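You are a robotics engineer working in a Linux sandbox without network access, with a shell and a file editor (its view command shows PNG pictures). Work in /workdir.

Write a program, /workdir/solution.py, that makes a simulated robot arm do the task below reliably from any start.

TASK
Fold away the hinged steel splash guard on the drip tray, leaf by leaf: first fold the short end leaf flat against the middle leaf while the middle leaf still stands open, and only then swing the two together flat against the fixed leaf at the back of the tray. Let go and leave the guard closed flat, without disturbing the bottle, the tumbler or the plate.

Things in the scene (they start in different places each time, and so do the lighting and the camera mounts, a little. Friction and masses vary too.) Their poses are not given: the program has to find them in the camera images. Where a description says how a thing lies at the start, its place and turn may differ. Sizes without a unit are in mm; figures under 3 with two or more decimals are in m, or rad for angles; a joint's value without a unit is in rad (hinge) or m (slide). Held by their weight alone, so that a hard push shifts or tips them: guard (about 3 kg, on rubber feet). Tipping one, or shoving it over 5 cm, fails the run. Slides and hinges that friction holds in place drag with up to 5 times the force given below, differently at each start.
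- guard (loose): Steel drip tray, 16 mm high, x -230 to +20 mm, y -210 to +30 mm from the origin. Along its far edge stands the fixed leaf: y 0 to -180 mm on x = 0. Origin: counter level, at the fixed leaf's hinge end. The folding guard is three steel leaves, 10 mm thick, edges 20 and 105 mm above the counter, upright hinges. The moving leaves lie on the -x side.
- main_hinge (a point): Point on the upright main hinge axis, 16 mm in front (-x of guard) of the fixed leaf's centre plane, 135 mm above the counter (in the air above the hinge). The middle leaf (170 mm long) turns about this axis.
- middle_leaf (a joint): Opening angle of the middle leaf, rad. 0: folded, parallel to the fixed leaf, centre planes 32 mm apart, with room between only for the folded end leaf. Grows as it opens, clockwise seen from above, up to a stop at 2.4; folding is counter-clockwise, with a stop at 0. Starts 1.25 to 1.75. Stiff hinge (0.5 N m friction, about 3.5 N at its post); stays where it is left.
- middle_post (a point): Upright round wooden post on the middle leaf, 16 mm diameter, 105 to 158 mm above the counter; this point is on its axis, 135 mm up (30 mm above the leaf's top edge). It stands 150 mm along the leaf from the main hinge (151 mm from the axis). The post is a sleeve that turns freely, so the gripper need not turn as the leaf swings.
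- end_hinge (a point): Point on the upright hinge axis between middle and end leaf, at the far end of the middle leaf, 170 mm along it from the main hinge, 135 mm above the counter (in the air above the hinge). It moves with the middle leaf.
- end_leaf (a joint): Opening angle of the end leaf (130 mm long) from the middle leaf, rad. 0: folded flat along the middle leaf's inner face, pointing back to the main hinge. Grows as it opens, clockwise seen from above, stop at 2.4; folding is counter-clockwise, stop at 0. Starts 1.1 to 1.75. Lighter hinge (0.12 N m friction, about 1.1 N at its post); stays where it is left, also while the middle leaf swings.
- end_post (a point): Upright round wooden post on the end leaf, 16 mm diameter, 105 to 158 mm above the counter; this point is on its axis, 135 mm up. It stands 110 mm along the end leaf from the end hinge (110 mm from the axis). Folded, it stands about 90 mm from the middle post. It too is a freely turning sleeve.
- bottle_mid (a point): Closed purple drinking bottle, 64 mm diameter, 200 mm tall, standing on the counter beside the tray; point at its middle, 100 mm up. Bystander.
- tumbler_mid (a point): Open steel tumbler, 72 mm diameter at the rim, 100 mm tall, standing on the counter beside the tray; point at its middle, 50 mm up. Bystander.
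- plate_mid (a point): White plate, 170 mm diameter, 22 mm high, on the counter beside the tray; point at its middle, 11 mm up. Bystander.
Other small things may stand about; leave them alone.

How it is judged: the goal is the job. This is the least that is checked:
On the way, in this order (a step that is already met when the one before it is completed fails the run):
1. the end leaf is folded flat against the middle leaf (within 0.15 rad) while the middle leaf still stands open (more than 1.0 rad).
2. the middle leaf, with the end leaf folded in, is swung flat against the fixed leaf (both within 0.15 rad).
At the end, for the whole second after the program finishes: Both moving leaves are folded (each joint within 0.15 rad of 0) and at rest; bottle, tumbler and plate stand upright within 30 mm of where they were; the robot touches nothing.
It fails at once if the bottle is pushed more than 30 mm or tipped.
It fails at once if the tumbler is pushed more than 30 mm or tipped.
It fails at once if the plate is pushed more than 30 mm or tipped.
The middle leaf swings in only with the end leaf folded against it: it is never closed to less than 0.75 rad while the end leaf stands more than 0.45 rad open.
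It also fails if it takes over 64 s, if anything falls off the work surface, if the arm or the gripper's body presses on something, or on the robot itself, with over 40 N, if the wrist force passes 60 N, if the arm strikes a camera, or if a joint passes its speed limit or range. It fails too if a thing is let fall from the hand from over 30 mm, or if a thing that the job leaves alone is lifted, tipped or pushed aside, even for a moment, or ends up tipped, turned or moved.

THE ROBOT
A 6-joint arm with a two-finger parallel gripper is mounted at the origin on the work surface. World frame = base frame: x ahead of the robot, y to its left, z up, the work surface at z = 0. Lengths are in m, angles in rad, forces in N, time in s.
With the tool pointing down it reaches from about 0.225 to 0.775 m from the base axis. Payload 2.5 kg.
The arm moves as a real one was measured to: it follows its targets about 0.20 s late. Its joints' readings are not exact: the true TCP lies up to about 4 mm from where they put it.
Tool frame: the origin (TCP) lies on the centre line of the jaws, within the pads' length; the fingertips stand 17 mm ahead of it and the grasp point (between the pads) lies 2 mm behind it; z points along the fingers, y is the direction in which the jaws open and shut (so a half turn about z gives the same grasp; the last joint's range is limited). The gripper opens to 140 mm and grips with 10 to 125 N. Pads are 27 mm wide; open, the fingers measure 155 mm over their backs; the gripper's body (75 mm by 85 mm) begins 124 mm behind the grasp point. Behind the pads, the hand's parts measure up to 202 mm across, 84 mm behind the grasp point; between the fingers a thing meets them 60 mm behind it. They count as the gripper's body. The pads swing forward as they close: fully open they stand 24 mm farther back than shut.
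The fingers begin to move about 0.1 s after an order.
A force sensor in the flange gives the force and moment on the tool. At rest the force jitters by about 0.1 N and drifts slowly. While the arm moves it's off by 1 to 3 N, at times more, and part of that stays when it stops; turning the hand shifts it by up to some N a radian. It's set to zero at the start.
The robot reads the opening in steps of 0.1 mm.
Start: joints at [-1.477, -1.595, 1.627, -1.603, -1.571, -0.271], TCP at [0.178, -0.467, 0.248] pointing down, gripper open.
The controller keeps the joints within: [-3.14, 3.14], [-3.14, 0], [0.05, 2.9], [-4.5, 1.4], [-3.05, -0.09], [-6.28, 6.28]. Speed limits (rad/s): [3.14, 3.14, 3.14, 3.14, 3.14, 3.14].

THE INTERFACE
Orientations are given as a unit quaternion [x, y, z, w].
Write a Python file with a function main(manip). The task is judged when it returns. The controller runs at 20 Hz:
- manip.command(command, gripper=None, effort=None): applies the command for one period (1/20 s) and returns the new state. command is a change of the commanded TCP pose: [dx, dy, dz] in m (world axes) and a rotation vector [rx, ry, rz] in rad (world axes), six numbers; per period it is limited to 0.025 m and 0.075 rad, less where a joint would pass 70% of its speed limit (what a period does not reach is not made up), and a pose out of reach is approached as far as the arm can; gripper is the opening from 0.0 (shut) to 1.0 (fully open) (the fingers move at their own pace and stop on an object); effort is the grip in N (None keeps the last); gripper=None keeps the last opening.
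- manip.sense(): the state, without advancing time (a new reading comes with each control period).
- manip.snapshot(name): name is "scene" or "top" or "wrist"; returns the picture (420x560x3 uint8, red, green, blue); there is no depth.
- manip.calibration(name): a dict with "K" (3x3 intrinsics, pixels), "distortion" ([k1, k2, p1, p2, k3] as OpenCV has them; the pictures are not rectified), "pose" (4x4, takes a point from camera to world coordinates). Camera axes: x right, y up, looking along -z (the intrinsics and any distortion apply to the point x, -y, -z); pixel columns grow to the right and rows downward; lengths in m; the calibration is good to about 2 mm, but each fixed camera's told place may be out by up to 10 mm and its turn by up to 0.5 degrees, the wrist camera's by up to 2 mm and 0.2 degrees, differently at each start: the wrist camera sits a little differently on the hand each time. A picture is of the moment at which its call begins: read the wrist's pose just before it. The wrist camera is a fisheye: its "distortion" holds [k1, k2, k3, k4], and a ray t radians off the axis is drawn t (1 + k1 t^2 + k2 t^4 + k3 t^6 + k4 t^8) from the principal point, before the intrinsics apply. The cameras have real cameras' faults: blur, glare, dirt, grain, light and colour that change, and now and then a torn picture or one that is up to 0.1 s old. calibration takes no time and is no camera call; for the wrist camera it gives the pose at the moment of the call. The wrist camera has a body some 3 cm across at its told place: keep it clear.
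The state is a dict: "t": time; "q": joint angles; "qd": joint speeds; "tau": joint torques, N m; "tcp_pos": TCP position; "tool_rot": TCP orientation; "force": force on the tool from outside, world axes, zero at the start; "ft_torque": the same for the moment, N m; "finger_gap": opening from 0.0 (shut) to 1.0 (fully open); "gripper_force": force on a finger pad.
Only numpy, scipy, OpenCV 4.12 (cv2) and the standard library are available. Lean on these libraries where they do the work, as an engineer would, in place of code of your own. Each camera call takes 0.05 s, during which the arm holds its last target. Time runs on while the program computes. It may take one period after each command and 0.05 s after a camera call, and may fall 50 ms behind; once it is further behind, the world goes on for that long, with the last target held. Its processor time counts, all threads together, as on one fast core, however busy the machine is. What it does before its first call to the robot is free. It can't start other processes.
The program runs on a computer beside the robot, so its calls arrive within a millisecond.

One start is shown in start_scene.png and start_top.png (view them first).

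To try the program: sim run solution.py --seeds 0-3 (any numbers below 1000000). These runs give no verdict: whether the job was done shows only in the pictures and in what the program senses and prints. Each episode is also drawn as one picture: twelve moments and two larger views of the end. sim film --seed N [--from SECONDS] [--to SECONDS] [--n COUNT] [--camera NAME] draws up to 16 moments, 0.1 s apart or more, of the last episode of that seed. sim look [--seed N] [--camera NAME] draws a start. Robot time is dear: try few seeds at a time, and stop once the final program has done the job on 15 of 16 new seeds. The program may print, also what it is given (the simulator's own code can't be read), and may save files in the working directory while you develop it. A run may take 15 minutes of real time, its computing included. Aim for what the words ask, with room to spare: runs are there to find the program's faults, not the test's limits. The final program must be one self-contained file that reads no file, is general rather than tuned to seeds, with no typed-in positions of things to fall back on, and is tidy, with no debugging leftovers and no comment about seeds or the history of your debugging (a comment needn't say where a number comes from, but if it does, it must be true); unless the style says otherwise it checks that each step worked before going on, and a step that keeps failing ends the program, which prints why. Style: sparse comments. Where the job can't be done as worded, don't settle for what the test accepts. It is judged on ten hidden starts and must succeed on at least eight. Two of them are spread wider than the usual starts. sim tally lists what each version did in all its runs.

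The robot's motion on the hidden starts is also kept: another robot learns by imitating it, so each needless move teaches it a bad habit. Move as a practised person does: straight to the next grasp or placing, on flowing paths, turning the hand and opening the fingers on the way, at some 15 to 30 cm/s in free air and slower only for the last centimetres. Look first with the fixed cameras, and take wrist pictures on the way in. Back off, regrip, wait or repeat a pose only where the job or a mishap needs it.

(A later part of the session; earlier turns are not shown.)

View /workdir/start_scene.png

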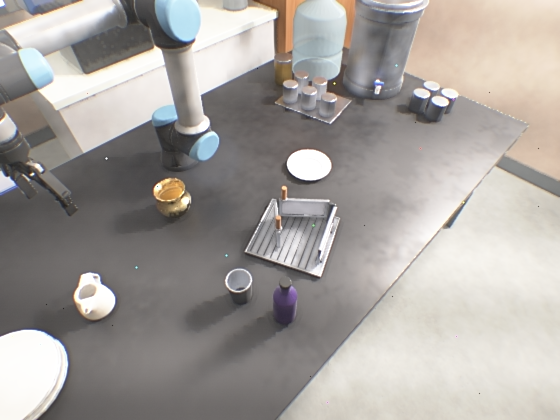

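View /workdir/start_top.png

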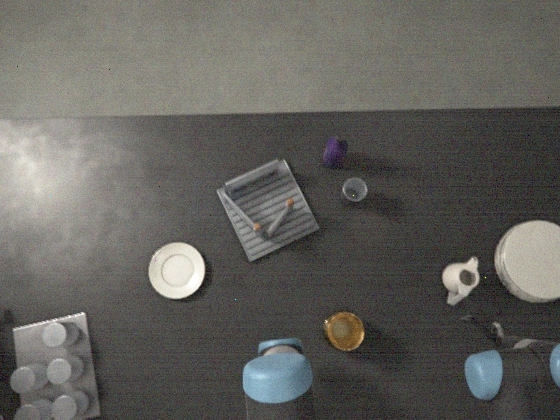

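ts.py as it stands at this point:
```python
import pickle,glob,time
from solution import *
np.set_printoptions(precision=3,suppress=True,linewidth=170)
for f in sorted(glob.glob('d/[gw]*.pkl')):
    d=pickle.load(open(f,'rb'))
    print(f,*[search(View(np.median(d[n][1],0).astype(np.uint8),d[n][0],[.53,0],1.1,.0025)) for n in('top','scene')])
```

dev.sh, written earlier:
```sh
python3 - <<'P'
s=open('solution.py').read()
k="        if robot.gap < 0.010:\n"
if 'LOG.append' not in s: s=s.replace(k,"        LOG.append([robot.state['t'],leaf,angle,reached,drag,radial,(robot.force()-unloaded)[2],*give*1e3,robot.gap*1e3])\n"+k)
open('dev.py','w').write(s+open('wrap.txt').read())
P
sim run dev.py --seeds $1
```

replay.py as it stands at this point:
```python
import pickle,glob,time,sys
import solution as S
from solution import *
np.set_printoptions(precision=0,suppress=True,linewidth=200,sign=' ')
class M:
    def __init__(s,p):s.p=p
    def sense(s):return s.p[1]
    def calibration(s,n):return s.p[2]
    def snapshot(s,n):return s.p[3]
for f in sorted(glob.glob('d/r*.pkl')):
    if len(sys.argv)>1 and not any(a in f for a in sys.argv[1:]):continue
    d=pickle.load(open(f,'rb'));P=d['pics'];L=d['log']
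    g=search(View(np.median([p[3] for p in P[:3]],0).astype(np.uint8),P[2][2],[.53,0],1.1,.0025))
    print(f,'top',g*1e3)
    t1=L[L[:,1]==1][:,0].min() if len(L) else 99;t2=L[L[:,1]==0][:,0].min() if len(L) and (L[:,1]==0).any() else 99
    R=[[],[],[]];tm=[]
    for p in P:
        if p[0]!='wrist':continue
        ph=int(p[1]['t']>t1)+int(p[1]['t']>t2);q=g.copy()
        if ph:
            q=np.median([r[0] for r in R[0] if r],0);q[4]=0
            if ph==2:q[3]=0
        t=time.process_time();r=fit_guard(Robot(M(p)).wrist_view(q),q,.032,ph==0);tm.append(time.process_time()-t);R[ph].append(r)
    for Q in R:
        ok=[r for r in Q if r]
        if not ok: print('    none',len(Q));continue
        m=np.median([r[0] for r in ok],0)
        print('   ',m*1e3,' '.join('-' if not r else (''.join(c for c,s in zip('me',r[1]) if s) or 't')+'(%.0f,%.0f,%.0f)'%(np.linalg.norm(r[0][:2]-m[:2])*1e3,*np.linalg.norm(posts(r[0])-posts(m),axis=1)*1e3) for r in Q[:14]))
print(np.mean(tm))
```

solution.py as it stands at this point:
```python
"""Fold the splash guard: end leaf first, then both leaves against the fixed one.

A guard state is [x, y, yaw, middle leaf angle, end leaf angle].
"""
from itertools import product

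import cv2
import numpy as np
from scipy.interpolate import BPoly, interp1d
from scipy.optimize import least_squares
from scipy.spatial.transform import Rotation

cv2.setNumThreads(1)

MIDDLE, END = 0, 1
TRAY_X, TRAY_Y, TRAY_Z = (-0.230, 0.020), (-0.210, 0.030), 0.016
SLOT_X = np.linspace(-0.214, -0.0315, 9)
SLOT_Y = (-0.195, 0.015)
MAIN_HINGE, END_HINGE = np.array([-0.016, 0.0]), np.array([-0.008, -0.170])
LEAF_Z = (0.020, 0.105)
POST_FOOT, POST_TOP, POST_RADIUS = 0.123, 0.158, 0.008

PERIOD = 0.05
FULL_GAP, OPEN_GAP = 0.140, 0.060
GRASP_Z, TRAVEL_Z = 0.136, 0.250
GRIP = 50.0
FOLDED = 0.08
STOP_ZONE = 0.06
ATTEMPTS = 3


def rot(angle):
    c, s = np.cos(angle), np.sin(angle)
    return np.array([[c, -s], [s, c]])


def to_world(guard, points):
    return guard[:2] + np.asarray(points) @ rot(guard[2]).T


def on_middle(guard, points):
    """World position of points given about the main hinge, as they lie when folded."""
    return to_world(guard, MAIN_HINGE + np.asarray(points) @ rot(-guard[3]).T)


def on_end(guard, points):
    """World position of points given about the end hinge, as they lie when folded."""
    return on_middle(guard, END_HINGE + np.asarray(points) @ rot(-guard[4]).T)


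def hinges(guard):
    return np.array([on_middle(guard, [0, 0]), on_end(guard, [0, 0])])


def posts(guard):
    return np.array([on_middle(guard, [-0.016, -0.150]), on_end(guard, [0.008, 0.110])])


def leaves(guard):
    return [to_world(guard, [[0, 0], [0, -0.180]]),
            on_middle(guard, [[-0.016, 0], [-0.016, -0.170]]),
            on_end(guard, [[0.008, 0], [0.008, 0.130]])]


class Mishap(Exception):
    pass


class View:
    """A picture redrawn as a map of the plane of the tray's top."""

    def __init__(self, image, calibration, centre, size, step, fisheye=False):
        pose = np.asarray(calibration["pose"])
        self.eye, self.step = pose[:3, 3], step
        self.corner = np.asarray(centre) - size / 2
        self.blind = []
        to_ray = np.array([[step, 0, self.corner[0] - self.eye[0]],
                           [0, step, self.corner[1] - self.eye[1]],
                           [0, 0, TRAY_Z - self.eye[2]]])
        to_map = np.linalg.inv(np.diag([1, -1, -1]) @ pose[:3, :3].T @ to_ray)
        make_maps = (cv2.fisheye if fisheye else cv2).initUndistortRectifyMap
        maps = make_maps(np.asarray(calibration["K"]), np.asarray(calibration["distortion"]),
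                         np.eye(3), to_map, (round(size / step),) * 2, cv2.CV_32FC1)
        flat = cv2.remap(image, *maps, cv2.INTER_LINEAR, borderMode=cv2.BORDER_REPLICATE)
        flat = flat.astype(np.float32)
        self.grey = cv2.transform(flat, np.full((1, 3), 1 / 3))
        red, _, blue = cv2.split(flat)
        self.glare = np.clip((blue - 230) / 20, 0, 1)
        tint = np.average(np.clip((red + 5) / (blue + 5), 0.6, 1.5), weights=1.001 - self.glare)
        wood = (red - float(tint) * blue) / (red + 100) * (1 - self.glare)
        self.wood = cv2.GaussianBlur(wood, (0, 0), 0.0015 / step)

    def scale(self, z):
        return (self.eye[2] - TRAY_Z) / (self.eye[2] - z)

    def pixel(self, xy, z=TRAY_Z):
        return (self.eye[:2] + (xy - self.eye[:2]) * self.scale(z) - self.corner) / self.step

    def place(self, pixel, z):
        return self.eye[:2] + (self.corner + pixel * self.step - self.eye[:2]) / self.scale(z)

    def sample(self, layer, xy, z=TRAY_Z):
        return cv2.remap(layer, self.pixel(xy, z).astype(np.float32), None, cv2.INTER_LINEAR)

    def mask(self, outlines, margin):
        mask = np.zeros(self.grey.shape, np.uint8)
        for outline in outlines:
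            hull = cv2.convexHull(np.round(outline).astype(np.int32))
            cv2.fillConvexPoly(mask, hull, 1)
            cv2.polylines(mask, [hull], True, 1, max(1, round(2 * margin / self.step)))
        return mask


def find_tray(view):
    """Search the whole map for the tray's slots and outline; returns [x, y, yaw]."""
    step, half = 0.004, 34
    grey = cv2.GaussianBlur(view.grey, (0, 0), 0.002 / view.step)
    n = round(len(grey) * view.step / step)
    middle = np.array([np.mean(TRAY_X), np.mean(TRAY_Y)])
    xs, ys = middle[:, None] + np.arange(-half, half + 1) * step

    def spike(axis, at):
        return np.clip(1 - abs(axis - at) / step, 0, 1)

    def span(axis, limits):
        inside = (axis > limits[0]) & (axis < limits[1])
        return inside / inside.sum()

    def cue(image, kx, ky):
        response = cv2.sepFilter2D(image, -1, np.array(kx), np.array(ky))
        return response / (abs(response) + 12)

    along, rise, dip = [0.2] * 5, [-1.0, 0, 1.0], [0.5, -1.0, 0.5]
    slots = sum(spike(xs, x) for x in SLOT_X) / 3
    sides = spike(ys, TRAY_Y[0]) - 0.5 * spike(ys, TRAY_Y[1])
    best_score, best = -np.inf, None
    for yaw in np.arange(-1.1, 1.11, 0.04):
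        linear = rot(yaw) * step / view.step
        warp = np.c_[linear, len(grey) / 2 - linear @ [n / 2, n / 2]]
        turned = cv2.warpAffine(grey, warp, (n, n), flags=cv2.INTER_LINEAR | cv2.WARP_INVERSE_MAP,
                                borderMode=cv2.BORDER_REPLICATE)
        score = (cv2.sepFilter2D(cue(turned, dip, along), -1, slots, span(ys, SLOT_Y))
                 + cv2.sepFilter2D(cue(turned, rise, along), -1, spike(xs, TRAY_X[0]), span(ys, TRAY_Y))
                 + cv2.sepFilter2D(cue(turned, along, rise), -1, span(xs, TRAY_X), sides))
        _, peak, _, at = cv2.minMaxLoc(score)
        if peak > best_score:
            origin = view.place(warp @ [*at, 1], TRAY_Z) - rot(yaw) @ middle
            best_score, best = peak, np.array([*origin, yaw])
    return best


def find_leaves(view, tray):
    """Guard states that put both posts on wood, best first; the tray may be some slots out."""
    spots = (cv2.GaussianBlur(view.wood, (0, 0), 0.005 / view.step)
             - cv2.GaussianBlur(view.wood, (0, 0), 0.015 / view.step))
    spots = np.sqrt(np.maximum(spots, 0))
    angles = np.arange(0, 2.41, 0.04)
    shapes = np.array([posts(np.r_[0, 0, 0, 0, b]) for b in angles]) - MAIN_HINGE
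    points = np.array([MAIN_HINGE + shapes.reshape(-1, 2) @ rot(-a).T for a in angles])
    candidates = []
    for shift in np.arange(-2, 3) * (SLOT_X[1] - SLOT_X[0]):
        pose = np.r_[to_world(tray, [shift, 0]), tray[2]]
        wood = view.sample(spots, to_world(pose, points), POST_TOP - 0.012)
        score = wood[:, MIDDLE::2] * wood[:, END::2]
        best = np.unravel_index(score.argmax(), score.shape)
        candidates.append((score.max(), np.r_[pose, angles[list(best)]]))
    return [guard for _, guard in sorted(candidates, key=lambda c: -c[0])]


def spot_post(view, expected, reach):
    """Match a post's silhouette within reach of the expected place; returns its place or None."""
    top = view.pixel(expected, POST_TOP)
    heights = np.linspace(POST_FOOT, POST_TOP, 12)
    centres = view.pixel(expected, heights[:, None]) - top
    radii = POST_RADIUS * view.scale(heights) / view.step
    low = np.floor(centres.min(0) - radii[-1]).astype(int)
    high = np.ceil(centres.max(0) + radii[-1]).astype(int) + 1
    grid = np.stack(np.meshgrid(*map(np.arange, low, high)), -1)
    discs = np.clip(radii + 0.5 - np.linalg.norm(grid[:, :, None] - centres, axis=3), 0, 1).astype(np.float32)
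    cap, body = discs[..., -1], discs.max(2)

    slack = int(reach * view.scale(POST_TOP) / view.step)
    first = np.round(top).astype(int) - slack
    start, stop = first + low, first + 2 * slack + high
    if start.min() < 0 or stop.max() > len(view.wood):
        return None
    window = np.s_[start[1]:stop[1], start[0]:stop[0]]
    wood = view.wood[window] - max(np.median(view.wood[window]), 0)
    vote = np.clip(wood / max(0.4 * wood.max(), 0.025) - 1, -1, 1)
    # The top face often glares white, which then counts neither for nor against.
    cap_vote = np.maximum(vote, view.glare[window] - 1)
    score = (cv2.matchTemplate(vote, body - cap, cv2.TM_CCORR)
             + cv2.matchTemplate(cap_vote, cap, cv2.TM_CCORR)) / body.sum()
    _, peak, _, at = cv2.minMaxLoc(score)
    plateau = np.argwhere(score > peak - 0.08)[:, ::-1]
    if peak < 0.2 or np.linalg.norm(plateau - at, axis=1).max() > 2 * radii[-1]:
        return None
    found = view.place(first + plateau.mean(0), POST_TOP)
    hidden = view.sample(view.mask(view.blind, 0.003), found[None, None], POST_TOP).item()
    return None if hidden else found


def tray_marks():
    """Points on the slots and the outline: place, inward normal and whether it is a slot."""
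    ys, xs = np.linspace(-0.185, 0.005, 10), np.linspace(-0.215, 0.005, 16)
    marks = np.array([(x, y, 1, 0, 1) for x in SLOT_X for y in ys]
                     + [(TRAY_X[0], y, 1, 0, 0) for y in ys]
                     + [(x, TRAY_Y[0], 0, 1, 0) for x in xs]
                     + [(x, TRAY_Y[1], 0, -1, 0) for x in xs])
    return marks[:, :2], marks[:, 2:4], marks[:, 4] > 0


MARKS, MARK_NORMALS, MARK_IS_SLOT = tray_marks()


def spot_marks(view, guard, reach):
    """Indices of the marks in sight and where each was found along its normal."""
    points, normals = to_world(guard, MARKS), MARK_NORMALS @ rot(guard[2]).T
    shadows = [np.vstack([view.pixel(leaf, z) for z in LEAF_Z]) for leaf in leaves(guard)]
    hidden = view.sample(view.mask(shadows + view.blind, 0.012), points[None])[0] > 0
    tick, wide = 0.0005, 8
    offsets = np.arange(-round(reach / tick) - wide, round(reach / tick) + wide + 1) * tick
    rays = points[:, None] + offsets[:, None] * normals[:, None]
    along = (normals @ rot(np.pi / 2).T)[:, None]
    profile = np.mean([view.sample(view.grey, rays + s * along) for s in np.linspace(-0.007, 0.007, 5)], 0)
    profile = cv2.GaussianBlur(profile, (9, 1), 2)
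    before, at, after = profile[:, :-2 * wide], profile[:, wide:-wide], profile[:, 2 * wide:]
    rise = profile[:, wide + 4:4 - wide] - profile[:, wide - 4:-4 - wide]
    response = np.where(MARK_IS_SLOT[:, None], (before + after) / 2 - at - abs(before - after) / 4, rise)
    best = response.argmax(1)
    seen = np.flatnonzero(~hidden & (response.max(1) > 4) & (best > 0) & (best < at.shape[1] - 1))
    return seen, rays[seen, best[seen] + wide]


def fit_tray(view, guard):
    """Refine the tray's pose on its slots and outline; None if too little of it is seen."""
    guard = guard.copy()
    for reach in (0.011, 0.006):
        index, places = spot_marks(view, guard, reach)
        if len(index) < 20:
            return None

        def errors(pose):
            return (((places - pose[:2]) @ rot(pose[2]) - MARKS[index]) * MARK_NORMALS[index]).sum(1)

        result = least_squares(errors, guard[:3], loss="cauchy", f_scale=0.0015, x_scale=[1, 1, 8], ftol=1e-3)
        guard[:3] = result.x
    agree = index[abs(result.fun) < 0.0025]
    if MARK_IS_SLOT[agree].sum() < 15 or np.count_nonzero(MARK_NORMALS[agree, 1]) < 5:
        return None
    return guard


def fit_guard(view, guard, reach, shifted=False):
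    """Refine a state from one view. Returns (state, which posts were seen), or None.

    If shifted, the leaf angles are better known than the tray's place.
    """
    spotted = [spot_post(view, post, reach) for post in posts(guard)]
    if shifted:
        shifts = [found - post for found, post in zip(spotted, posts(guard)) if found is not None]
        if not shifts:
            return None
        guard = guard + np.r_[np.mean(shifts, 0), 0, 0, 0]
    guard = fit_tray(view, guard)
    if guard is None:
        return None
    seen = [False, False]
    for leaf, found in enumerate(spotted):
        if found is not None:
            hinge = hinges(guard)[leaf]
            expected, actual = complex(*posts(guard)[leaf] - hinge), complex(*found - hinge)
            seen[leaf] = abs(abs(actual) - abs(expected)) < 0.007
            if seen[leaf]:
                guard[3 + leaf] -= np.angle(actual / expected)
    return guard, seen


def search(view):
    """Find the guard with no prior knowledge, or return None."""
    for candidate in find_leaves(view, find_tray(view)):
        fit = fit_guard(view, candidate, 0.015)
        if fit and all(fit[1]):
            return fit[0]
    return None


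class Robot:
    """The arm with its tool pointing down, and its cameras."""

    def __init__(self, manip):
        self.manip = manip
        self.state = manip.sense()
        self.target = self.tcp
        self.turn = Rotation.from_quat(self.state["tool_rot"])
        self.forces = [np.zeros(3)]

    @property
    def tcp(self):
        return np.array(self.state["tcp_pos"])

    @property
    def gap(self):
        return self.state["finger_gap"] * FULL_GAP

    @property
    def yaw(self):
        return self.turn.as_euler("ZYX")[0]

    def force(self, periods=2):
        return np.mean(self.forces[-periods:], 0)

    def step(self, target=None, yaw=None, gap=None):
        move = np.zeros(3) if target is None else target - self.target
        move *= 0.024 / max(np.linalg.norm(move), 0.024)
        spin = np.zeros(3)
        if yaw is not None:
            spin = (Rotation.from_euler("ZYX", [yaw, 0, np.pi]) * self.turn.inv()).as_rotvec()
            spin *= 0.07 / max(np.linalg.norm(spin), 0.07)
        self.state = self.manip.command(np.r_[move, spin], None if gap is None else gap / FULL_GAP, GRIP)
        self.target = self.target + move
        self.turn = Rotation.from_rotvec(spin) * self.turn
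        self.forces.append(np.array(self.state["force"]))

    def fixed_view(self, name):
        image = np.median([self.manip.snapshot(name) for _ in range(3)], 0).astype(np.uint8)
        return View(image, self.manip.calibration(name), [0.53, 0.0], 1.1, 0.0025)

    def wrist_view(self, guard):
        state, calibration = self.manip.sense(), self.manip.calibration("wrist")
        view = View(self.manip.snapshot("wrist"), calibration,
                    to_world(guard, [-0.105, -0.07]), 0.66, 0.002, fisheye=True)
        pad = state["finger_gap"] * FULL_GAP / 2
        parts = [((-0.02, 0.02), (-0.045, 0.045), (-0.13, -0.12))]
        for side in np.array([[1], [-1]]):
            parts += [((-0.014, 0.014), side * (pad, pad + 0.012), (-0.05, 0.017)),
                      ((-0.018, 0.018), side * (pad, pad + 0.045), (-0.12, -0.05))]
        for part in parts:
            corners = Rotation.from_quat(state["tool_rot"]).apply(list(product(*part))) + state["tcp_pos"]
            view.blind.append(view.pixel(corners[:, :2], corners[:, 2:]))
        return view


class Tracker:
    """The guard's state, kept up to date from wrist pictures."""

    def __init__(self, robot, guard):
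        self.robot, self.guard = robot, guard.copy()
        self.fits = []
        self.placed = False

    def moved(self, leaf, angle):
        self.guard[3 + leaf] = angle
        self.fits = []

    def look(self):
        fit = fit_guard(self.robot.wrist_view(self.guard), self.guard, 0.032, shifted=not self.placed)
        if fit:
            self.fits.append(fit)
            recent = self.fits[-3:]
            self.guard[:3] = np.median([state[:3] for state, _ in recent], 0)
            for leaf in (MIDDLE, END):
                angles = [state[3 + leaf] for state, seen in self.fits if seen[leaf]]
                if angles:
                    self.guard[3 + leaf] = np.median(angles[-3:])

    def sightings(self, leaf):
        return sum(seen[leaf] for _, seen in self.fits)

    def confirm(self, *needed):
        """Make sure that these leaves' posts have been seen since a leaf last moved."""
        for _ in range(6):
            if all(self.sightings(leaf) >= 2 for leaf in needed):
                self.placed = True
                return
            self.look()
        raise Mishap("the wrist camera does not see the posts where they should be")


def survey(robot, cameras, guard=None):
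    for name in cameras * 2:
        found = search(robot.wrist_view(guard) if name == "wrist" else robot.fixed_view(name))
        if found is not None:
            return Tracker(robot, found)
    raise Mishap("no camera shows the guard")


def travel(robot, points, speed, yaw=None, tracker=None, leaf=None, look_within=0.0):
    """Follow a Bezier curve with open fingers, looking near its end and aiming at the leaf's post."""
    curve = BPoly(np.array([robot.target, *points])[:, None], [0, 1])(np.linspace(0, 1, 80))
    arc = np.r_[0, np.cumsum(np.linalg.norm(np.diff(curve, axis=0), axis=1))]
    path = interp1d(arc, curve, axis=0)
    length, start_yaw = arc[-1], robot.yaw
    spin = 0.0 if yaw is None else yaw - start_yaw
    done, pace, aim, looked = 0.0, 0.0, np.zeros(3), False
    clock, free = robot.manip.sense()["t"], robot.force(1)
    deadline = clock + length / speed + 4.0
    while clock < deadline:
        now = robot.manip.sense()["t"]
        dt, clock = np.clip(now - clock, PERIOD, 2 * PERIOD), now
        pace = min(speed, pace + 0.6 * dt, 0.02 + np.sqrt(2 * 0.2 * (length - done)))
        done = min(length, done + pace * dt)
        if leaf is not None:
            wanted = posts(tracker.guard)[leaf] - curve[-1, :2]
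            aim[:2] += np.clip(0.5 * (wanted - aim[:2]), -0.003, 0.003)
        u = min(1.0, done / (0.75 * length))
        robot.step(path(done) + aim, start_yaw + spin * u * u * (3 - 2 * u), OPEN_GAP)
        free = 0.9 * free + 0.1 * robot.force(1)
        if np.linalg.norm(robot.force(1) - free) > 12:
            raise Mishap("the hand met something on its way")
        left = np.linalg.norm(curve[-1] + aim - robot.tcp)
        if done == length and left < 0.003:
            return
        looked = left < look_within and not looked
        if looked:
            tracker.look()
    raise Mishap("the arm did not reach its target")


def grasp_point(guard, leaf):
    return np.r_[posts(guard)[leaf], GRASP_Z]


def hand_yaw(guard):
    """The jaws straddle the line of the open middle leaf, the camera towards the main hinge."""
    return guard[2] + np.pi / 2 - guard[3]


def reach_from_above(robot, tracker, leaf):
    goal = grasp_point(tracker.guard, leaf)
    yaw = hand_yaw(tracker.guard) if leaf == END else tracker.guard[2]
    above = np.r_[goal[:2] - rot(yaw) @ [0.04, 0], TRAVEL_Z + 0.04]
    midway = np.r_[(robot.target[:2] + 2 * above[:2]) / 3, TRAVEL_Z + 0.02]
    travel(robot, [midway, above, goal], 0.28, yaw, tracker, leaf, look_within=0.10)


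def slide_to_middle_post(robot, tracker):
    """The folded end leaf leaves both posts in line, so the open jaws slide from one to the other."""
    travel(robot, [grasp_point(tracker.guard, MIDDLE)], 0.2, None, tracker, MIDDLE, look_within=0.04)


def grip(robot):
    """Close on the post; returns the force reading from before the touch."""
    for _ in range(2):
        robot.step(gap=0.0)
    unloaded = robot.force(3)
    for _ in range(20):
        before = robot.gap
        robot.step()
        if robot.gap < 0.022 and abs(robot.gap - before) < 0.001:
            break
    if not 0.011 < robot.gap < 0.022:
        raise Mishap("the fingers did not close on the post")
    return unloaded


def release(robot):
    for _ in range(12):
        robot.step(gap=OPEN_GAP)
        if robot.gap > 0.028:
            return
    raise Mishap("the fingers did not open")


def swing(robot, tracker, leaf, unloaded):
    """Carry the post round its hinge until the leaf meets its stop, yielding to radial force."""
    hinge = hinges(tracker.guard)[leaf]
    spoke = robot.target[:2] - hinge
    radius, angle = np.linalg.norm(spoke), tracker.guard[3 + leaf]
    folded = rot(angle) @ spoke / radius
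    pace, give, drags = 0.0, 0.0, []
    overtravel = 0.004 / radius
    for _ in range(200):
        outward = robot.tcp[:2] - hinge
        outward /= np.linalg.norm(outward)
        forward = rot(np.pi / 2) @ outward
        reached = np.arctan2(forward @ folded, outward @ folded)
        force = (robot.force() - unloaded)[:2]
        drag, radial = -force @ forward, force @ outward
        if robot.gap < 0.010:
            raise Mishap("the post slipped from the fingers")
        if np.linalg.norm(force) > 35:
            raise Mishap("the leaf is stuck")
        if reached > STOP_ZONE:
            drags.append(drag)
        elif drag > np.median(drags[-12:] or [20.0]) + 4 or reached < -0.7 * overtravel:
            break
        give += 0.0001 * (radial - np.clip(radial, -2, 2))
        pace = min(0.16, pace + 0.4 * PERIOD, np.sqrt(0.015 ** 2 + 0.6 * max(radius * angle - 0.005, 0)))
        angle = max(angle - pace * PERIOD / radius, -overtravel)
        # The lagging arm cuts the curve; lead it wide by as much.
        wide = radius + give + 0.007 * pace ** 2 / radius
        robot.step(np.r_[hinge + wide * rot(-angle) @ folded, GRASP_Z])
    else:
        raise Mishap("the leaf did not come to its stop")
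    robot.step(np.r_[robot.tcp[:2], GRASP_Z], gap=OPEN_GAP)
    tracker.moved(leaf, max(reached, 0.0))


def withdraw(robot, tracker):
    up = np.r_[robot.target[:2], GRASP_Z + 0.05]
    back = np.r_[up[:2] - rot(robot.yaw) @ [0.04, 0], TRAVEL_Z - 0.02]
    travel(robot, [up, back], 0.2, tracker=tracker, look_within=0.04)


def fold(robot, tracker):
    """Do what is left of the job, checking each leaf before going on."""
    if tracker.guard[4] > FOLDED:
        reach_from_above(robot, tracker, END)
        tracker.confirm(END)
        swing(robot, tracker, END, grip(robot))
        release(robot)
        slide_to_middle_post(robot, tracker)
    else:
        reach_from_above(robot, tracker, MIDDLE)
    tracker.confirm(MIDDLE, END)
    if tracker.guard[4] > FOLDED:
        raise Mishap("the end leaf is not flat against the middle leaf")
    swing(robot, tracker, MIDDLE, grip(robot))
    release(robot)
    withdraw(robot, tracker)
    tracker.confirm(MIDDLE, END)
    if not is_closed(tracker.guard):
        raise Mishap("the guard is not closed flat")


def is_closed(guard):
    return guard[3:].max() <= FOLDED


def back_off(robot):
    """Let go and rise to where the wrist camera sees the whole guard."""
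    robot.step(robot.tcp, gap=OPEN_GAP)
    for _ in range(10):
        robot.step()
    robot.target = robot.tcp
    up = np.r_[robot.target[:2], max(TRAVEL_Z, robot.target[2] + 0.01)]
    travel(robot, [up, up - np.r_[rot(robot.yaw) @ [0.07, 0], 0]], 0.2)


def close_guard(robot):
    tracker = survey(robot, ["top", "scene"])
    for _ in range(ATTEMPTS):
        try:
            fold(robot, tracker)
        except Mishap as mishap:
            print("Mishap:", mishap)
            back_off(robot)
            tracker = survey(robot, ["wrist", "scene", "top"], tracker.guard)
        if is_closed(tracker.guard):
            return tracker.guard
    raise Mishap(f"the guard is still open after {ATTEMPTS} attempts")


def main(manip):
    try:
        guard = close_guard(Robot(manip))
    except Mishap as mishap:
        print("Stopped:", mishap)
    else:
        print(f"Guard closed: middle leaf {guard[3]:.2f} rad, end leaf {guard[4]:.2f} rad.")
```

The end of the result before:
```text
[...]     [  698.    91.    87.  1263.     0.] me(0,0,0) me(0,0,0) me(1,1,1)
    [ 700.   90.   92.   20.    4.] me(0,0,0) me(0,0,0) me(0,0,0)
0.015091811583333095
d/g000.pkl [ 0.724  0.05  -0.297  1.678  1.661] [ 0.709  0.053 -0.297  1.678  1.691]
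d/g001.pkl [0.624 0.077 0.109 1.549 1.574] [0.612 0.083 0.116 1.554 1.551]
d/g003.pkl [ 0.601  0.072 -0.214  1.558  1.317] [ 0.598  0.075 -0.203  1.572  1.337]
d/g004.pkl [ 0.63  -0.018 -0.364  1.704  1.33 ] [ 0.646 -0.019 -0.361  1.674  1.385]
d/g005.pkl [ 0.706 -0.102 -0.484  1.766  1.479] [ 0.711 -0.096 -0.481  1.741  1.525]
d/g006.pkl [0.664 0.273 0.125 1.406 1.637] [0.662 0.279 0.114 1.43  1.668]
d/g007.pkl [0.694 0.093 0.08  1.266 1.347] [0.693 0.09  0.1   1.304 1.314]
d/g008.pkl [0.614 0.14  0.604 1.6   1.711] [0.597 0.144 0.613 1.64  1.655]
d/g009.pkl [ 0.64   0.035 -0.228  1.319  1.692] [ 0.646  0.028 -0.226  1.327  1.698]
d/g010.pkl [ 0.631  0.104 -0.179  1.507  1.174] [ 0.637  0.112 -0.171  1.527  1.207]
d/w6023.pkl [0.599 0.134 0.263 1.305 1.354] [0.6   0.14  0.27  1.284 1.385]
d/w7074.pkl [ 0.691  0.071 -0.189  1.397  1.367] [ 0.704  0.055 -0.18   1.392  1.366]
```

```bash
cd /workdir; python3 - <<'E'
s=open('solution.py').read()
def rep(a,b):
    global s
    assert s.count(a)==1,a
    s=s.replace(a,b)
def cut(a,b,new):
    global s
    s=s[:s.index(a)]+new+s[s.index(b):]
cut("class Tracker","def grasp_point",'''class Tracker:
    """The guard's state, kept up to date from the cameras."""

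    def __init__(self, robot):
        self.robot = robot
        self.survey("top", "scene")

    def reset(self, guard):
        self.guard, self.looks, self.trays = guard, 0, []
        self.angles = [[guard[3]], [guard[4]]]

    def survey(self, *cameras):
        """Search afresh, averaging the cameras that agree with the first to find the guard."""
        for _ in range(3):
            views = [self.robot.wrist_view(self.guard) if name == "wrist" else self.robot.fixed_view(name)
                     for name in cameras]
            found = [guard for guard in map(search, views) if guard is not None]
            if found:
                agreeing = [g for g in found if abs(posts(g) - posts(found[0])).max() < 0.04]
                self.reset(np.mean(agreeing, 0))
                self.placed = False
                return
        raise Mishap("no camera shows the guard")

    def moved(self, leaf, angle):
        self.guard[3 + leaf] = angle
        self.reset(self.guard)

    def look(self):
        self.looks += 1
        fit = fit_guard(self.robot.wrist_view(self.guard), self.guard, 0.032, shifted=not self.placed)
        if fit is None:
            return
        state, seen = fit
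        self.trays.append(state[:3])
        for leaf in np.flatnonzero(seen):
            self.angles[leaf].append(state[3 + leaf])
        # Medians outvote a stale or torn picture.
        self.guard = np.r_[np.median(self.trays[-3:], 0), [np.median(a[-3:]) for a in self.angles]]
        self.placed = self.placed or len(self.trays) >= 3

    def has_seen(self, leaf):
        return len(self.angles[leaf]) > 2

    def looked_enough(self):
        return len(self.trays) >= 2 or self.looks >= 8


def travel(robot, points, speed, yaw=None, tracker=None, leaf=None, look_within=0.0):
    """Follow a Bezier curve with open fingers, looking near its end and aiming at the leaf's post."""
    curve = BPoly(np.array([robot.target, *points])[:, None], [0, 1])(np.linspace(0, 1, 80))
    arc = np.r_[0, np.cumsum(np.linalg.norm(np.diff(curve, axis=0), axis=1))]
    path = interp1d(arc, curve, axis=0)
    length, start_yaw = arc[-1], robot.yaw
    spin = 0.0 if yaw is None else yaw - start_yaw
    done, pace, aim, looked = 0.0, 0.0, np.zeros(3), False
    clock, free = robot.manip.sense()["t"], robot.force(1)
    deadline = clock + length / speed + 4.0
    while clock < deadline:
        goal = curve[-1] if leaf is None else grasp_point(tracker.guard, leaf)
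        left = np.linalg.norm(goal - robot.tcp)
        if done == length and left < 0.003 and (tracker is None or tracker.looked_enough()):
            return
        looked = left < look_within and not looked
        if looked:
            tracker.look()
        now = robot.manip.sense()["t"]
        dt, clock = np.clip(now - clock, PERIOD, 2 * PERIOD), now
        pace = min(speed, pace + 0.6 * dt, 0.02 + np.sqrt(0.4 * (length - done)))
        done = min(length, done + pace * dt)
        aim += np.clip(0.6 * (goal - curve[-1] - aim), -0.004, 0.004)
        u = min(1.0, done / (0.75 * length))
        robot.step(path(done) + aim, start_yaw + spin * u * u * (3 - 2 * u), OPEN_GAP)
        free = 0.9 * free + 0.1 * robot.force(1)
        if np.linalg.norm(robot.force(1) - free) > 12:
            raise Mishap("the hand met something on its way")
    raise Mishap("the arm did not reach its target")


''')
rep("        tracker.confirm(END)\n","")
rep("""    tracker.confirm(MIDDLE, END)
    if tracker.guard[4]""","    if tracker.guard[4]")
rep("""    tracker.confirm(MIDDLE, END)
""","""    if not tracker.has_seen(MIDDLE):
        tracker.survey("wrist", "scene")
""")
rep("""tracker = survey(robot, ["top", "scene"])""","tracker = Tracker(robot)")
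rep("""tracker = survey(robot, ["wrist", "scene", "top"], tracker.guard)""","""tracker.survey("wrist", "scene", "top")""")
open('solution.py','w').write(s)
E
sed -i 's/if len(G)>5:print(.tray moved.,(np.median(G\[-2:\],0)-np.median(G\[2:5\],0))/if len(G)>5:print("tray moved",(np.median(G[-2:],0)-np.median(G[1:4],0))/' wrap.txt
mkdir -p old; mv d/r*.pkl old; bash dev.sh 21,24,28,29 | grep -v drawn
```

```text
seed 21: ran (13.42 s, 0.47 s of it while the program computed)
  peaks (forces smoothed over 0.04 s; joint_speed as a share of its limit): {'wrist_N': 17.94, 'joint_speed': 0.26}
  printed:
    Guard closed: middle leaf 0.01 rad, end leaf 0.01 rad.
    id 68501425 start [ 0.685  0.143 -0.18   1.56   1.76 ] fits me/t/t/t/t/t/e/me/me/me/me/me/me/me/me/m/me/me
    leaf 1 drag med 4.3 max 8.2 last 8.2 radial -3.9..4.8 fz -2.6..6.1 reached -0.025 give -0.2
    leaf 0 drag med 7.6 max 15.3 last 15.3 radial -3.6..2.2 fz 0.5..9.7 reached 0.003 give -1.4
    tray moved [ 1.899 -0.892  5.67 ]
seed 24: ran (13.86 s, 0.81 s of it while the program computed)
  peaks (forces smoothed over 0.04 s; joint_speed as a share of its limit): {'wrist_N': 13.05, 'joint_speed': 0.21}
  printed:
    Guard closed: middle leaf -0.00 rad, end leaf 0.00 rad.
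    id 68070697 start [0.681 0.07  0.14  1.52  1.48 ] fits me/me/-/-/-/e/me/me/me/me/t/m/m/-/-/-/e/e/t/m/t/t/e/me
    leaf 1 drag med 4.9 max 9.2 last 9.2 radial -3.9..5.3 fz -0.6..6.8 reached -0.010 give 0.4
    leaf 0 drag med 5.6 max 12.6 last 12.6 radial -2.4..4.8 fz -0.1..7.0 reached -0.004 give 1.5
    tray moved [2.145 0.001 3.671]
seed 28: ran (12.22 s, 0.47 s of it while the program computed)
  peaks (forces smoothed over 0.04 s; joint_speed as a share of its limit): {'wrist_N': 15.78, 'joint_speed': 0.26}
  printed:
    Guard closed: middle leaf 0.01 rad, end leaf -0.01 rad.
    id 60350783 start [ 0.604  0.078 -0.5    1.28   1.32 ] fits me/t/me/e/e/e/e/e/e/me/me/me/me/me
    leaf 1 drag med 2.8 max 7.9 last 7.9 radial -4.4..6.4 fz -2.9..7.4 reached -0.014 give 0.9
    leaf 0 drag med 5.5 max 12.9 last 12.9 radial -5.2..1.7 fz 0.4..8.9 reached 0.012 give -2.0
    tray moved [ 2.088 -1.734  1.966]
seed 29: ran (12.37 s, 0.47 s of it while the program computed)
  peaks (forces smoothed over 0.04 s; joint_speed as a share of its limit): {'wrist_N': 19.87, 'joint_speed': 0.25}
  printed:
    Guard closed: middle leaf 0.01 rad, end leaf -0.00 rad.
    id 56631867 start [0.566 0.187 0.38  1.32  1.12 ] fits me/me/me/me/e/e/e/me/me/me/me/me/me
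    leaf 1 drag med 2.6 max 9.4 last 9.4 radial -3.5..5.1 fz -2.5..5.8 reached -0.011 give 0.4
    leaf 0 drag med 6.1 max 11.6 last 11.6 radial -1.4..2.9 fz -1.3..8.5 reached -0.001 give 0.3
    tray moved [ 1.082 -0.429 -1.134]
4 run
```

```bash
cd /workdir; cat > sc.py <<'E'
import pickle,sys
from solution import *
np.set_printoptions(precision=3,suppress=True)
I=[]
for k in sys.argv[1:]:
    k,c=k.split(':');c=int(c)
    d=pickle.load(open('d/r%s.pkl'%k,'rb'));P=d['pics'][c:c+3]
    im=np.median([p[3] for p in P],0).astype(np.uint8);v=View(im,P[2][2],[.53,0],1.1,.0025)
    tr=find_tray(v);print(tr,d['looks'][-1][1]);C=find_leaves(v,tr)
    for c in C:print(c,fit_guard(v,c,.015))
    w=cv2.cvtColor((v.wood*500+80).clip(0,255).astype(np.uint8),cv2.COLOR_GRAY2BGR);g=cv2.cvtColor(v.grey.astype(np.uint8),cv2.COLOR_GRAY2BGR)
    for p in v.pixel(to_world(tr,MARKS)):g[int(p[1]),int(p[0])]=(0,0,255)
    I.append(np.hstack([cv2.resize(im[100:320,180:400,::-1],(660,660)),cv2.resize(g,(660,660)),cv2.resize(w,(660,660))]))
cv2.imwrite('z.png',np.vstack(I))
E
python3 sc.py 68501425:3 60350783:3; python3 - <<'E'
import pickle,numpy as np
T=pickle.load(open('d/r56631867.pkl','rb'))['traj']
v=np.linalg.norm(np.diff(T[:,1:4],axis=0),axis=1)/np.diff(T[:,0])
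print(' '.join('%.1f:%.0f(%.0f)'%(t,x*100,g) for t,x,g in zip(T[1::2,0],v[::2],T[1::2,7])))
E
```

View /workdir/z.png

```text
[ 0.671  0.133 -0.18 ] [ 0.673  0.125 -0.18   0.009  0.01 ]
[ 0.671  0.133 -0.18   1.6    1.84 ] (array([ 0.672,  0.133, -0.185,  1.6  ,  1.84 ]), [False, False])
[ 0.649  0.137 -0.18   1.64   1.6  ] (array([ 0.649,  0.137, -0.184,  1.64 ,  1.6  ]), [False, False])
[ 0.694  0.129 -0.18   1.48   2.2  ] (array([ 0.694,  0.129, -0.183,  1.48 ,  2.2  ]), [False, False])
[ 0.716  0.125 -0.18   2.2    1.6  ] (array([ 0.716,  0.125, -0.181,  2.2  ,  1.6  ]), [False, False])
[ 0.626  0.141 -0.18   0.24   2.24 ] (array([ 0.626,  0.142, -0.182,  0.24 ,  2.24 ]), [False, False])
[ 0.607  0.076 -0.5  ] [ 0.609  0.063 -0.49   0.012 -0.01 ]
[ 0.627  0.065 -0.5    1.24   1.32 ] (array([ 0.626,  0.066, -0.497,  1.24 ,  1.32 ]), [False, False])
[ 0.607  0.076 -0.5    1.28   1.32 ] (array([ 0.606,  0.077, -0.5  ,  1.267,  1.304]), [True, True])
[ 0.567  0.098 -0.5    0.16   1.84 ] None
[ 0.587  0.087 -0.5    1.28   1.24 ] (array([ 0.586,  0.088, -0.499,  1.28 ,  1.24 ]), [False, False])
[ 0.647  0.055 -0.5    0.24   1.8  ] (array([ 0.646,  0.055, -0.494,  0.24 ,  1.8  ]), [False, False])
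0.9:0(140) 1.0:3(118) 1.1:7(93) 1.2:13(68) 1.3:19(60) 1.4:24(60) 1.5:26(60) 1.6:27(60) 1.7:28(60) 1.8:28(60) 1.9:28(60) 2.0:28(60) 2.1:28(60) 2.2:28(60) 2.3:28(60) 2.4:28(60) 2.5:28(60) 2.6:28(60) 2.7:28(60) 2.8:28(60) 2.9:28(60) 3.0:26(60) 3.1:25(60) 3.2:23(60) 3.3:17(60) 3.5:15(60) 3.6:12(60) 3.8:8(60) 3.9:3(60) 4.0:1(60) 4.1:0(38) 4.2:0(14) 4.3:0(14) 4.4:1(14) 4.5:3(14) 4.6:7(14) 4.7:10(14) 4.8:13(14) 4.9:15(14) 5.0:16(14) 5.1:15(14) 5.2:13(14) 5.3:10(14) 5.4:7(14) 5.5:4(14) 5.6:3(14) 5.7:2(14) 5.8:2(14) 5.9:2(14) 6.0:1(14) 6.1:0(14) 6.2:0(36) 6.3:0(59) 6.4:3(60) 6.5:7(60) 6.6:12(60) 6.7:15(60) 6.8:15(60) 7.0:12(60) 7.1:9(60) 7.3:3(60) 7.4:1(60) 7.5:0(38) 7.6:0(14) 7.7:0(14) 7.8:0(14) 7.9:3(14) 8.0:7(14) 8.1:10(14) 8.2:14(14) 8.3:15(14) 8.4:16(14) 8.5:16(14) 8.6:16(14) 8.7:16(14) 8.8:16(14) 8.9:16(14) 9.0:15(14) 9.1:13(14) 9.2:10(14) 9.3:7(14) 9.4:4(14) 9.5:2(14) 9.6:2(14) 9.7:2(14) 9.8:1(14) 9.9:0(14) 10.0:0(36) 10.1:1(59) 10.2:3(60) 10.3:7(60) 10.4:13(60) 10.5:16(60) 10.6:16(60) 10.7:15(60) 10.8:10(60) 11.0:7(60)
```

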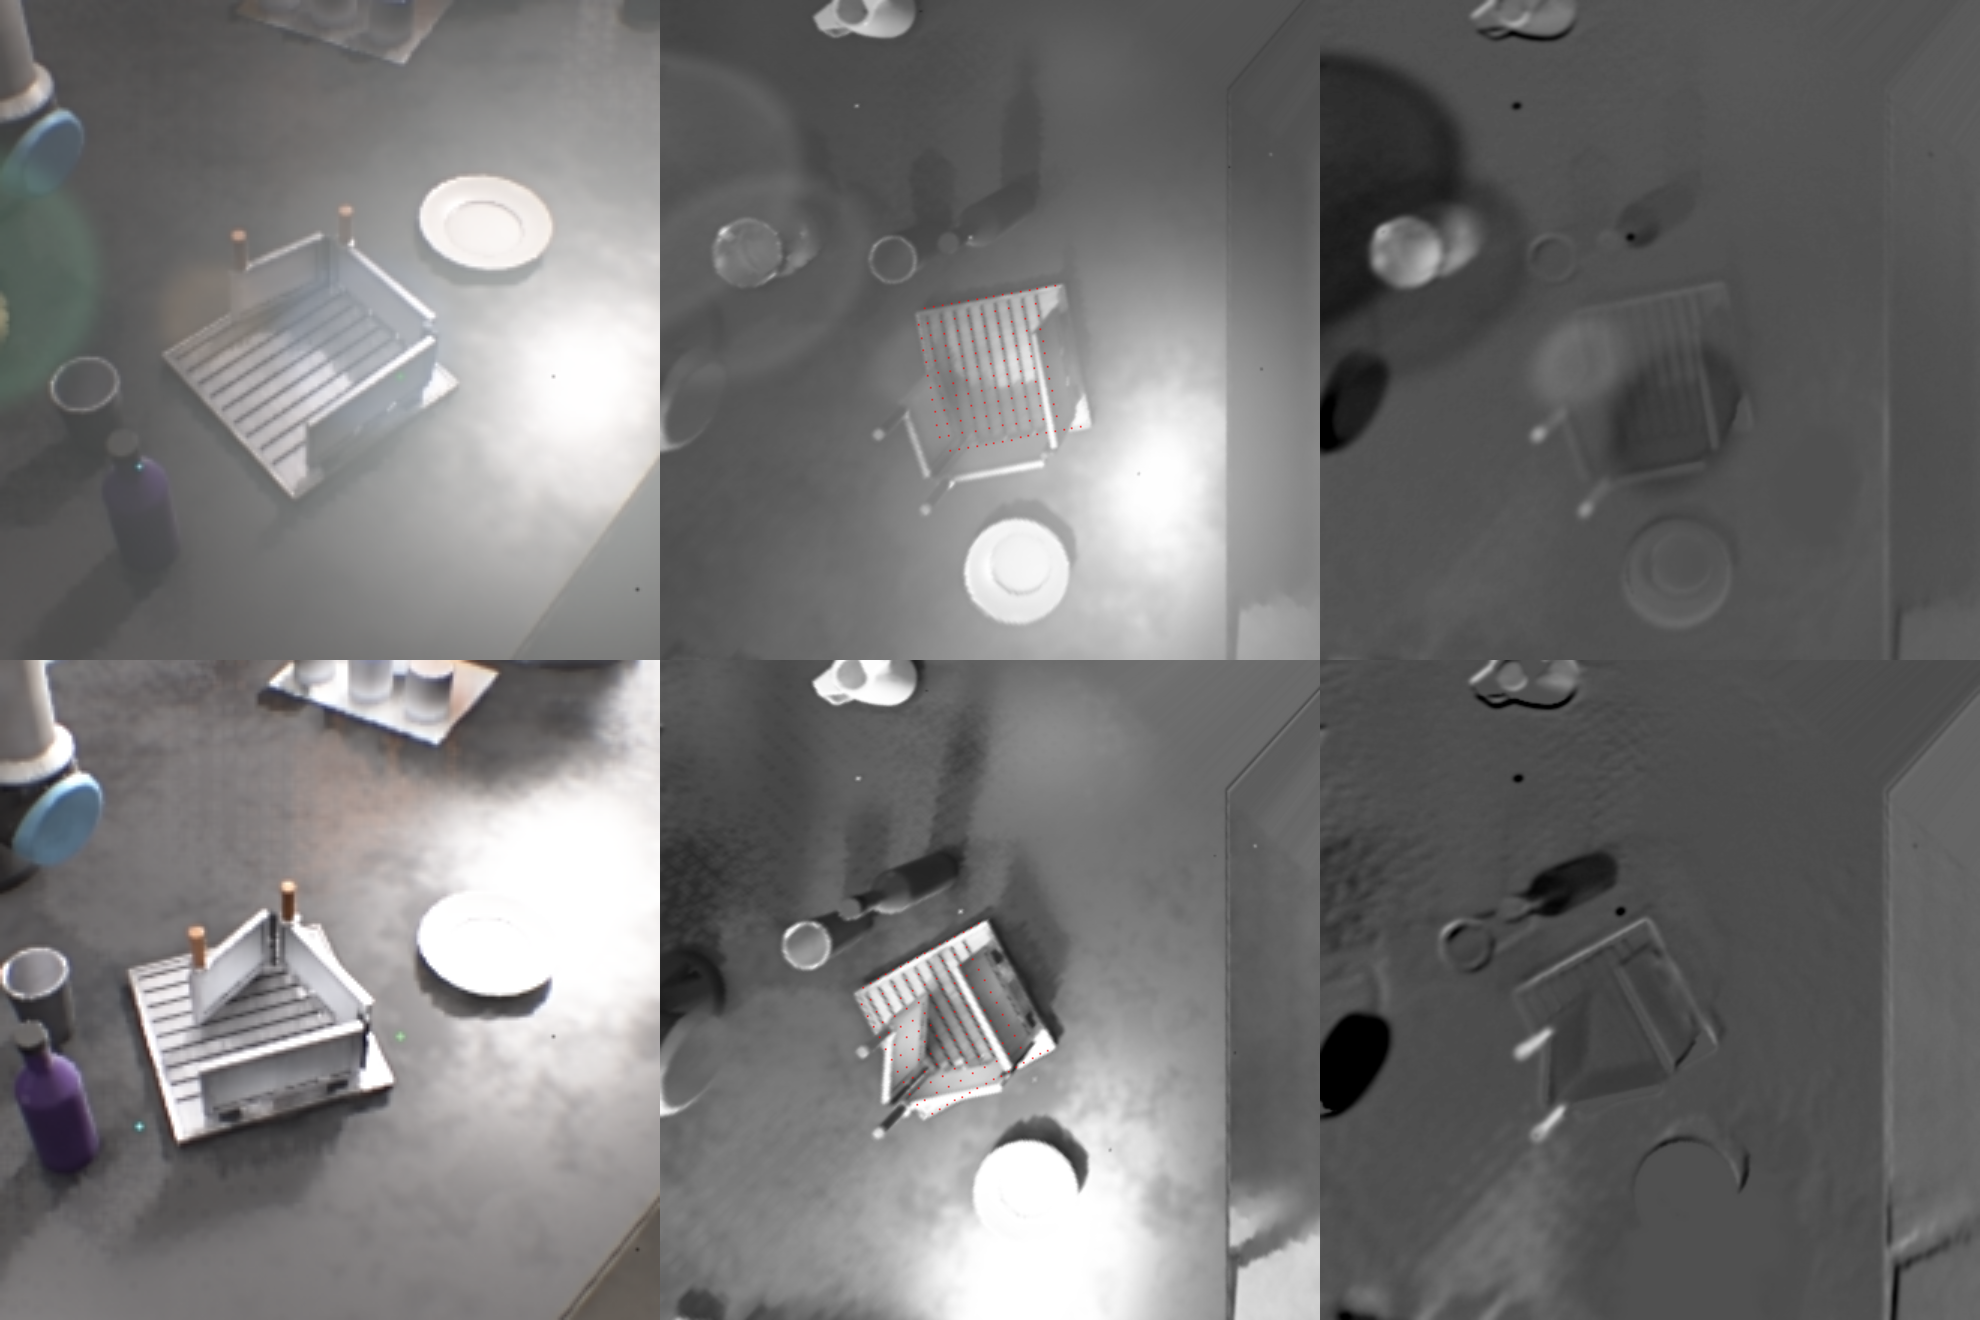

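```bash
cd /workdir; python3 - <<'E'
s=open('solution.py').read()
def cut(a,b,new):
    global s
    s=s[:s.index(a)]+new+s[s.index(b):]
cut("    vote = np.clip(wood","    _, peak, _, at = cv2.minMaxLoc(score)\n    plateau",'''    side_vote, cap_vote = (np.clip(wood / max(share * wood.max(), 0.025) - 1, -1, 1) for share in (0.27, 0.4))
    # The top face often glares white, which then counts neither for nor against.
    cap_vote = np.maximum(cap_vote, view.glare[window] - 1)
    score = (cv2.matchTemplate(side_vote, body - cap, cv2.TM_CCORR)
             + cv2.matchTemplate(cap_vote, cap, cv2.TM_CCORR)) / body.sum()
''')
s=s.replace("if peak < 0.2 or","if peak < 0.15 or")
open('solution.py','w').write(s)
E
python3 sc.py 68501425:3 | head -3; sed -i "s|glob.glob('d/r\*.pkl')|glob.glob('old/r*.pkl')+glob.glob('d/r*.pkl')|" replay.py; python3 replay.py; python3 ts.py
```

```text
[ 0.671  0.133 -0.18 ] [ 0.673  0.125 -0.18   0.009  0.01 ]
[ 0.671  0.133 -0.18   1.6    1.84 ] (array([ 0.672,  0.133, -0.185,  1.6  ,  1.777]), [False, True])
[ 0.649  0.137 -0.18   1.64   1.6  ] (array([ 0.649,  0.137, -0.184,  1.64 ,  1.534]), [False, True])
d/r56631867.pkl top [  564.   188.   388.  1296.  1135.]
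    [  567.   183.   388.  1296.  1107.] me(1,4,4) me(0,4,5) e(0,0,1) e(0,0,1) e(0,0,1)
    [  567.   184.   388.  1317.     4.] me(1,1,1) me(0,0,0) me(2,2,2)
    [568. 183. 387.   4.  -3.] me(0,1,0) me(0,0,0) me(0,0,0)
d/r60350783.pkl top [ 602.   80. -487. 1281. 1307.]
    [ 607.   65. -492. 1281. 1301.] e(1,2,1) e(0,0,1) e(0,0,2) e(0,0,0) e(0,0,0)
    [ 608.   65. -493. 1276.   -5.] e(4,4,4) me(0,0,0) me(0,1,0)
    [ 609.   63. -490.   13.  -12.] me(0,0,0) me(0,0,0) me(0,0,0)
d/r68070697.pkl top [  684.    68.   126.  1522.  1483.]
    [  694.    52.   127.  1509.  1473.] - m(1,1,3) m(0,2,3) me(0,1,2) me(2,1,1) me(0,0,1) me(0,1,2) me(0,0,2)
    [  695.    53.   128.  1475.     0.] m(1,1,1) m(0,0,0) m(0,2,1)
    [ 696.   52.  129.    0.    3.] - - - e(0,0,0) e(0,0,0) e(0,0,0)
d/r68501425.pkl top [ 685.  138. -194. 1578. 1723.]
    [ 674.  125. -185. 1571. 1729.] me(2,0,2) me(1,1,2) me(0,1,1) me(0,1,1) me(0,0,1) me(0,1,1)
    [ 675.  125. -186. 1560.    7.] me(0,0,1) me(0,0,1) me(1,1,1)
    [ 675.  124. -182.    3.   15.] me(4,6,4) me(0,0,0) me(0,0,0)
old/r57221678.pkl top [  571.   167.   442.  1653.  1440.]
    [  580.   161.   452.  1677.  1435.] me(1,0,1) me(0,2,2) me(0,0,0) me(0,1,1) me(0,2,3)
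    [  581.   162.   451.  1669.    10.] e(0,1,0) e(0,1,0) me(0,1,0) me(0,1,0)
    [582. 161. 453.   6.  -8.] me(0,1,0) me(0,0,0) me(0,0,0)
old/r60071347.pkl top [  599.   134.   263.  1305.  1354.]
    [  597.   139.   266.  1303.  1375.] me(2,1,1) me(1,1,1) me(0,1,4) me(0,1,1) me(0,2,2) me(1,2,3)
    [  598.   140.   267.  1293.     6.] me(0,0,0) me(0,0,0) me(0,0,0)
    [ 599.  140.  269.    6.    2.] me(0,0,0) me(0,0,0) me(0,0,0)
old/r60280738.pkl top [ 601.   72. -215. 1550. 1325.]
    [ 607.   70. -201. 1549. 1345.] me(4,0,1) me(2,1,1) me(1,1,1) me(0,0,0) me(0,0,0) me(1,1,2) me(1,2,2)
    [ 609.   71. -200. 1545.    9.] e(0,1,0) me(0,0,0) me(3,3,3)
    [ 610.   68. -200.   16.   -8.] me(1,0,1) me(0,1,0) me(0,0,1)
old/r61851093.pkl top [ 619. -108. -107. 1232. 1229.]
    [ 626. -111. -108. 1255. 1234.] me(1,2,3) me(0,1,1) me(0,0,0) me(0,2,2) e(0,3,4)
    [ 627. -110. -108. 1244.    4.] me(1,1,1) me(0,0,0) me(0,0,0)
    [ 628. -111. -105.   10.    0.] me(0,0,0) me(0,1,0) me(0,0,0)
old/r62560779.pkl top [  624.    76.   108.  1552.  1576.]
    [  611.    72.   113.  1559.  1549.] me(4,0,1) me(1,0,1) me(1,1,1) me(0,1,1) me(0,0,1) me(1,1,1) me(1,1,2)
    [  612.    73.   113.  1537.     0.] e(0,3,0) me(0,0,0) me(0,1,0)
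    [614.  72. 118.   8. -14.] me(0,0,0) me(0,0,0) me(0,0,0)
old/r64541216.pkl top [ 646. -127. -454. 1476. 1741.]
    [ 647. -125. -444. 1475. 1754.] me(1,1,1) me(1,1,1) me(0,0,1) me(0,0,0) me(0,1,1)
    [ 648. -126. -444. 1471.   -5.] me(0,0,1) me(0,0,0) me(0,0,0)
    [ 648. -127. -444.   14.    5.] - me(0,0,0) me(0,0,0)
old/r64551201.pkl top [  645.   119.   101.  1740.  1566.]
    [  637.   119.   102.  1713.  1607.] me(1,2,3) me(0,2,2) me(0,0,0) me(0,0,1) me(1,2,3)
    [  639.   119.   100.  1708.     3.] e(0,0,0) me(0,0,0) me(2,2,2)
    [ 640.  119.  102.   15.    1.] me(1,0,1) me(3,2,3) me(0,0,0)
old/r64790962.pkl top [  651.    94.    82.  1465.  1114.]
    [  652.    99.    81.  1465.  1147.] me(1,1,1) me(0,1,0) me(0,1,1) e(0,0,1) e(2,2,2)
    [  653.   100.    83.  1454.     4.] e(0,1,0) me(0,0,0) me(0,0,0)
    [654. 100.  86.   9.  -4.] me(0,0,1) me(0,0,0) me(0,0,1)
old/r65770351.pkl top [ 657.  -34. -414. 1593. 1631.]
    [ 654.  -29. -403. 1605. 1627.] me(2,1,2) me(0,1,1) me(0,0,0) me(0,0,1) me(1,1,1)
    [ 656.  -29. -404. 1591.   -9.] e(0,1,0) me(4,4,4) me(0,0,0)
    [ 656.  -30. -403.   11.   -7.] me(1,1,1) me(0,0,0) me(0,0,1)
old/r68070697.pkl top [  684.    68.   126.  1522.  1483.]
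    [  694.    52.   128.  1510.  1467.] m(2,2,6) m(1,1,4) m(1,1,2) m(1,1,0) me(0,0,3) me(0,1,3) me(0,1,1) me(1,0,1) me(0,0,1) me(0,1,2) me(0,0,1) me(0,0,1) me(0,1,1) me(0,0,0)
    none 0
    none 0
old/r68501425.pkl top [ 685.  138. -194. 1578. 1723.]
    [ 674.  126. -185. 1565. 1738.] me(3,1,3) me(2,1,2) me(1,2,2) me(0,1,1) me(0,0,0) me(0,1,1) me(0,0,1) me(0,0,1) me(0,0,1) me(0,0,1) me(0,1,1) me(1,2,4) me(1,1,2) me(1,1,1)
    none 0
    none 0
old/r68850727.pkl top [ 691.   71. -189. 1398. 1362.]
    [ 697.   54. -182. 1413. 1370.] me(2,2,2) me(1,1,1) me(0,0,1) me(0,0,1) me(0,0,0) me(0,1,2) me(0,1,1)
    [ 698.   53. -185. 1409.   -5.] me(1,1,1) me(0,0,0) me(0,1,0) me(0,0,0) me(0,0,0) me(0,0,0) me(0,0,0) me(0,0,0) me(0,0,0) me(1,1,0) me(1,1,0) me(1,1,0) me(1,1,1) me(0,1,1)
    [ 698.   52. -178.   13.   12.] me(1,0,1) me(1,0,0) me(0,0,0)
old/r69580901.pkl top [  694.    93.    80.  1264.  1353.]
    [  697.    91.    91.  1277.  1352.] me(1,1,2) me(1,1,1) me(0,1,1) me(0,1,1) me(0,1,1) me(1,1,2)
    [ 698.   91.   87. 1263.   -0.] me(0,0,0) me(0,0,0) me(1,1,1)
    [ 700.   90.   92.   19.    3.] me(0,0,0) me(0,0,0) me(0,0,0)
0.015963086000000182
d/g000.pkl [ 0.724  0.05  -0.297  1.671  1.674] [ 0.709  0.053 -0.297  1.674  1.69 ]
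d/g001.pkl [0.624 0.077 0.109 1.549 1.579] [0.612 0.083 0.116 1.55  1.552]
d/g003.pkl [ 0.601  0.072 -0.214  1.55   1.325] [ 0.598  0.075 -0.203  1.573  1.316]
d/g004.pkl [ 0.63  -0.018 -0.364  1.704  1.33 ] [ 0.646 -0.019 -0.361  1.675  1.358]
d/g005.pkl [ 0.706 -0.102 -0.484  1.762  1.479] [ 0.711 -0.096 -0.481  1.741  1.52 ]
d/g006.pkl [0.664 0.273 0.125 1.406 1.647] [0.662 0.279 0.114 1.413 1.679]
d/g007.pkl [0.694 0.093 0.08  1.264 1.353] [0.693 0.09  0.1   1.294 1.313]
d/g008.pkl [0.614 0.14  0.604 1.597 1.718] [0.597 0.144 0.613 1.62  1.674]
d/g009.pkl [ 0.64   0.035 -0.228  1.318  1.701] [ 0.646  0.028 -0.226  1.322  1.694]
d/g010.pkl [ 0.631  0.104 -0.179  1.507  1.181] [ 0.637  0.112 -0.171  1.518  1.198]
d/w6023.pkl [0.599 0.134 0.263 1.305 1.354] [0.6   0.14  0.27  1.279 1.382]
d/w7074.pkl [ 0.691  0.071 -0.189  1.398  1.362] [ 0.704  0.055 -0.18   1.39   1.362]
```

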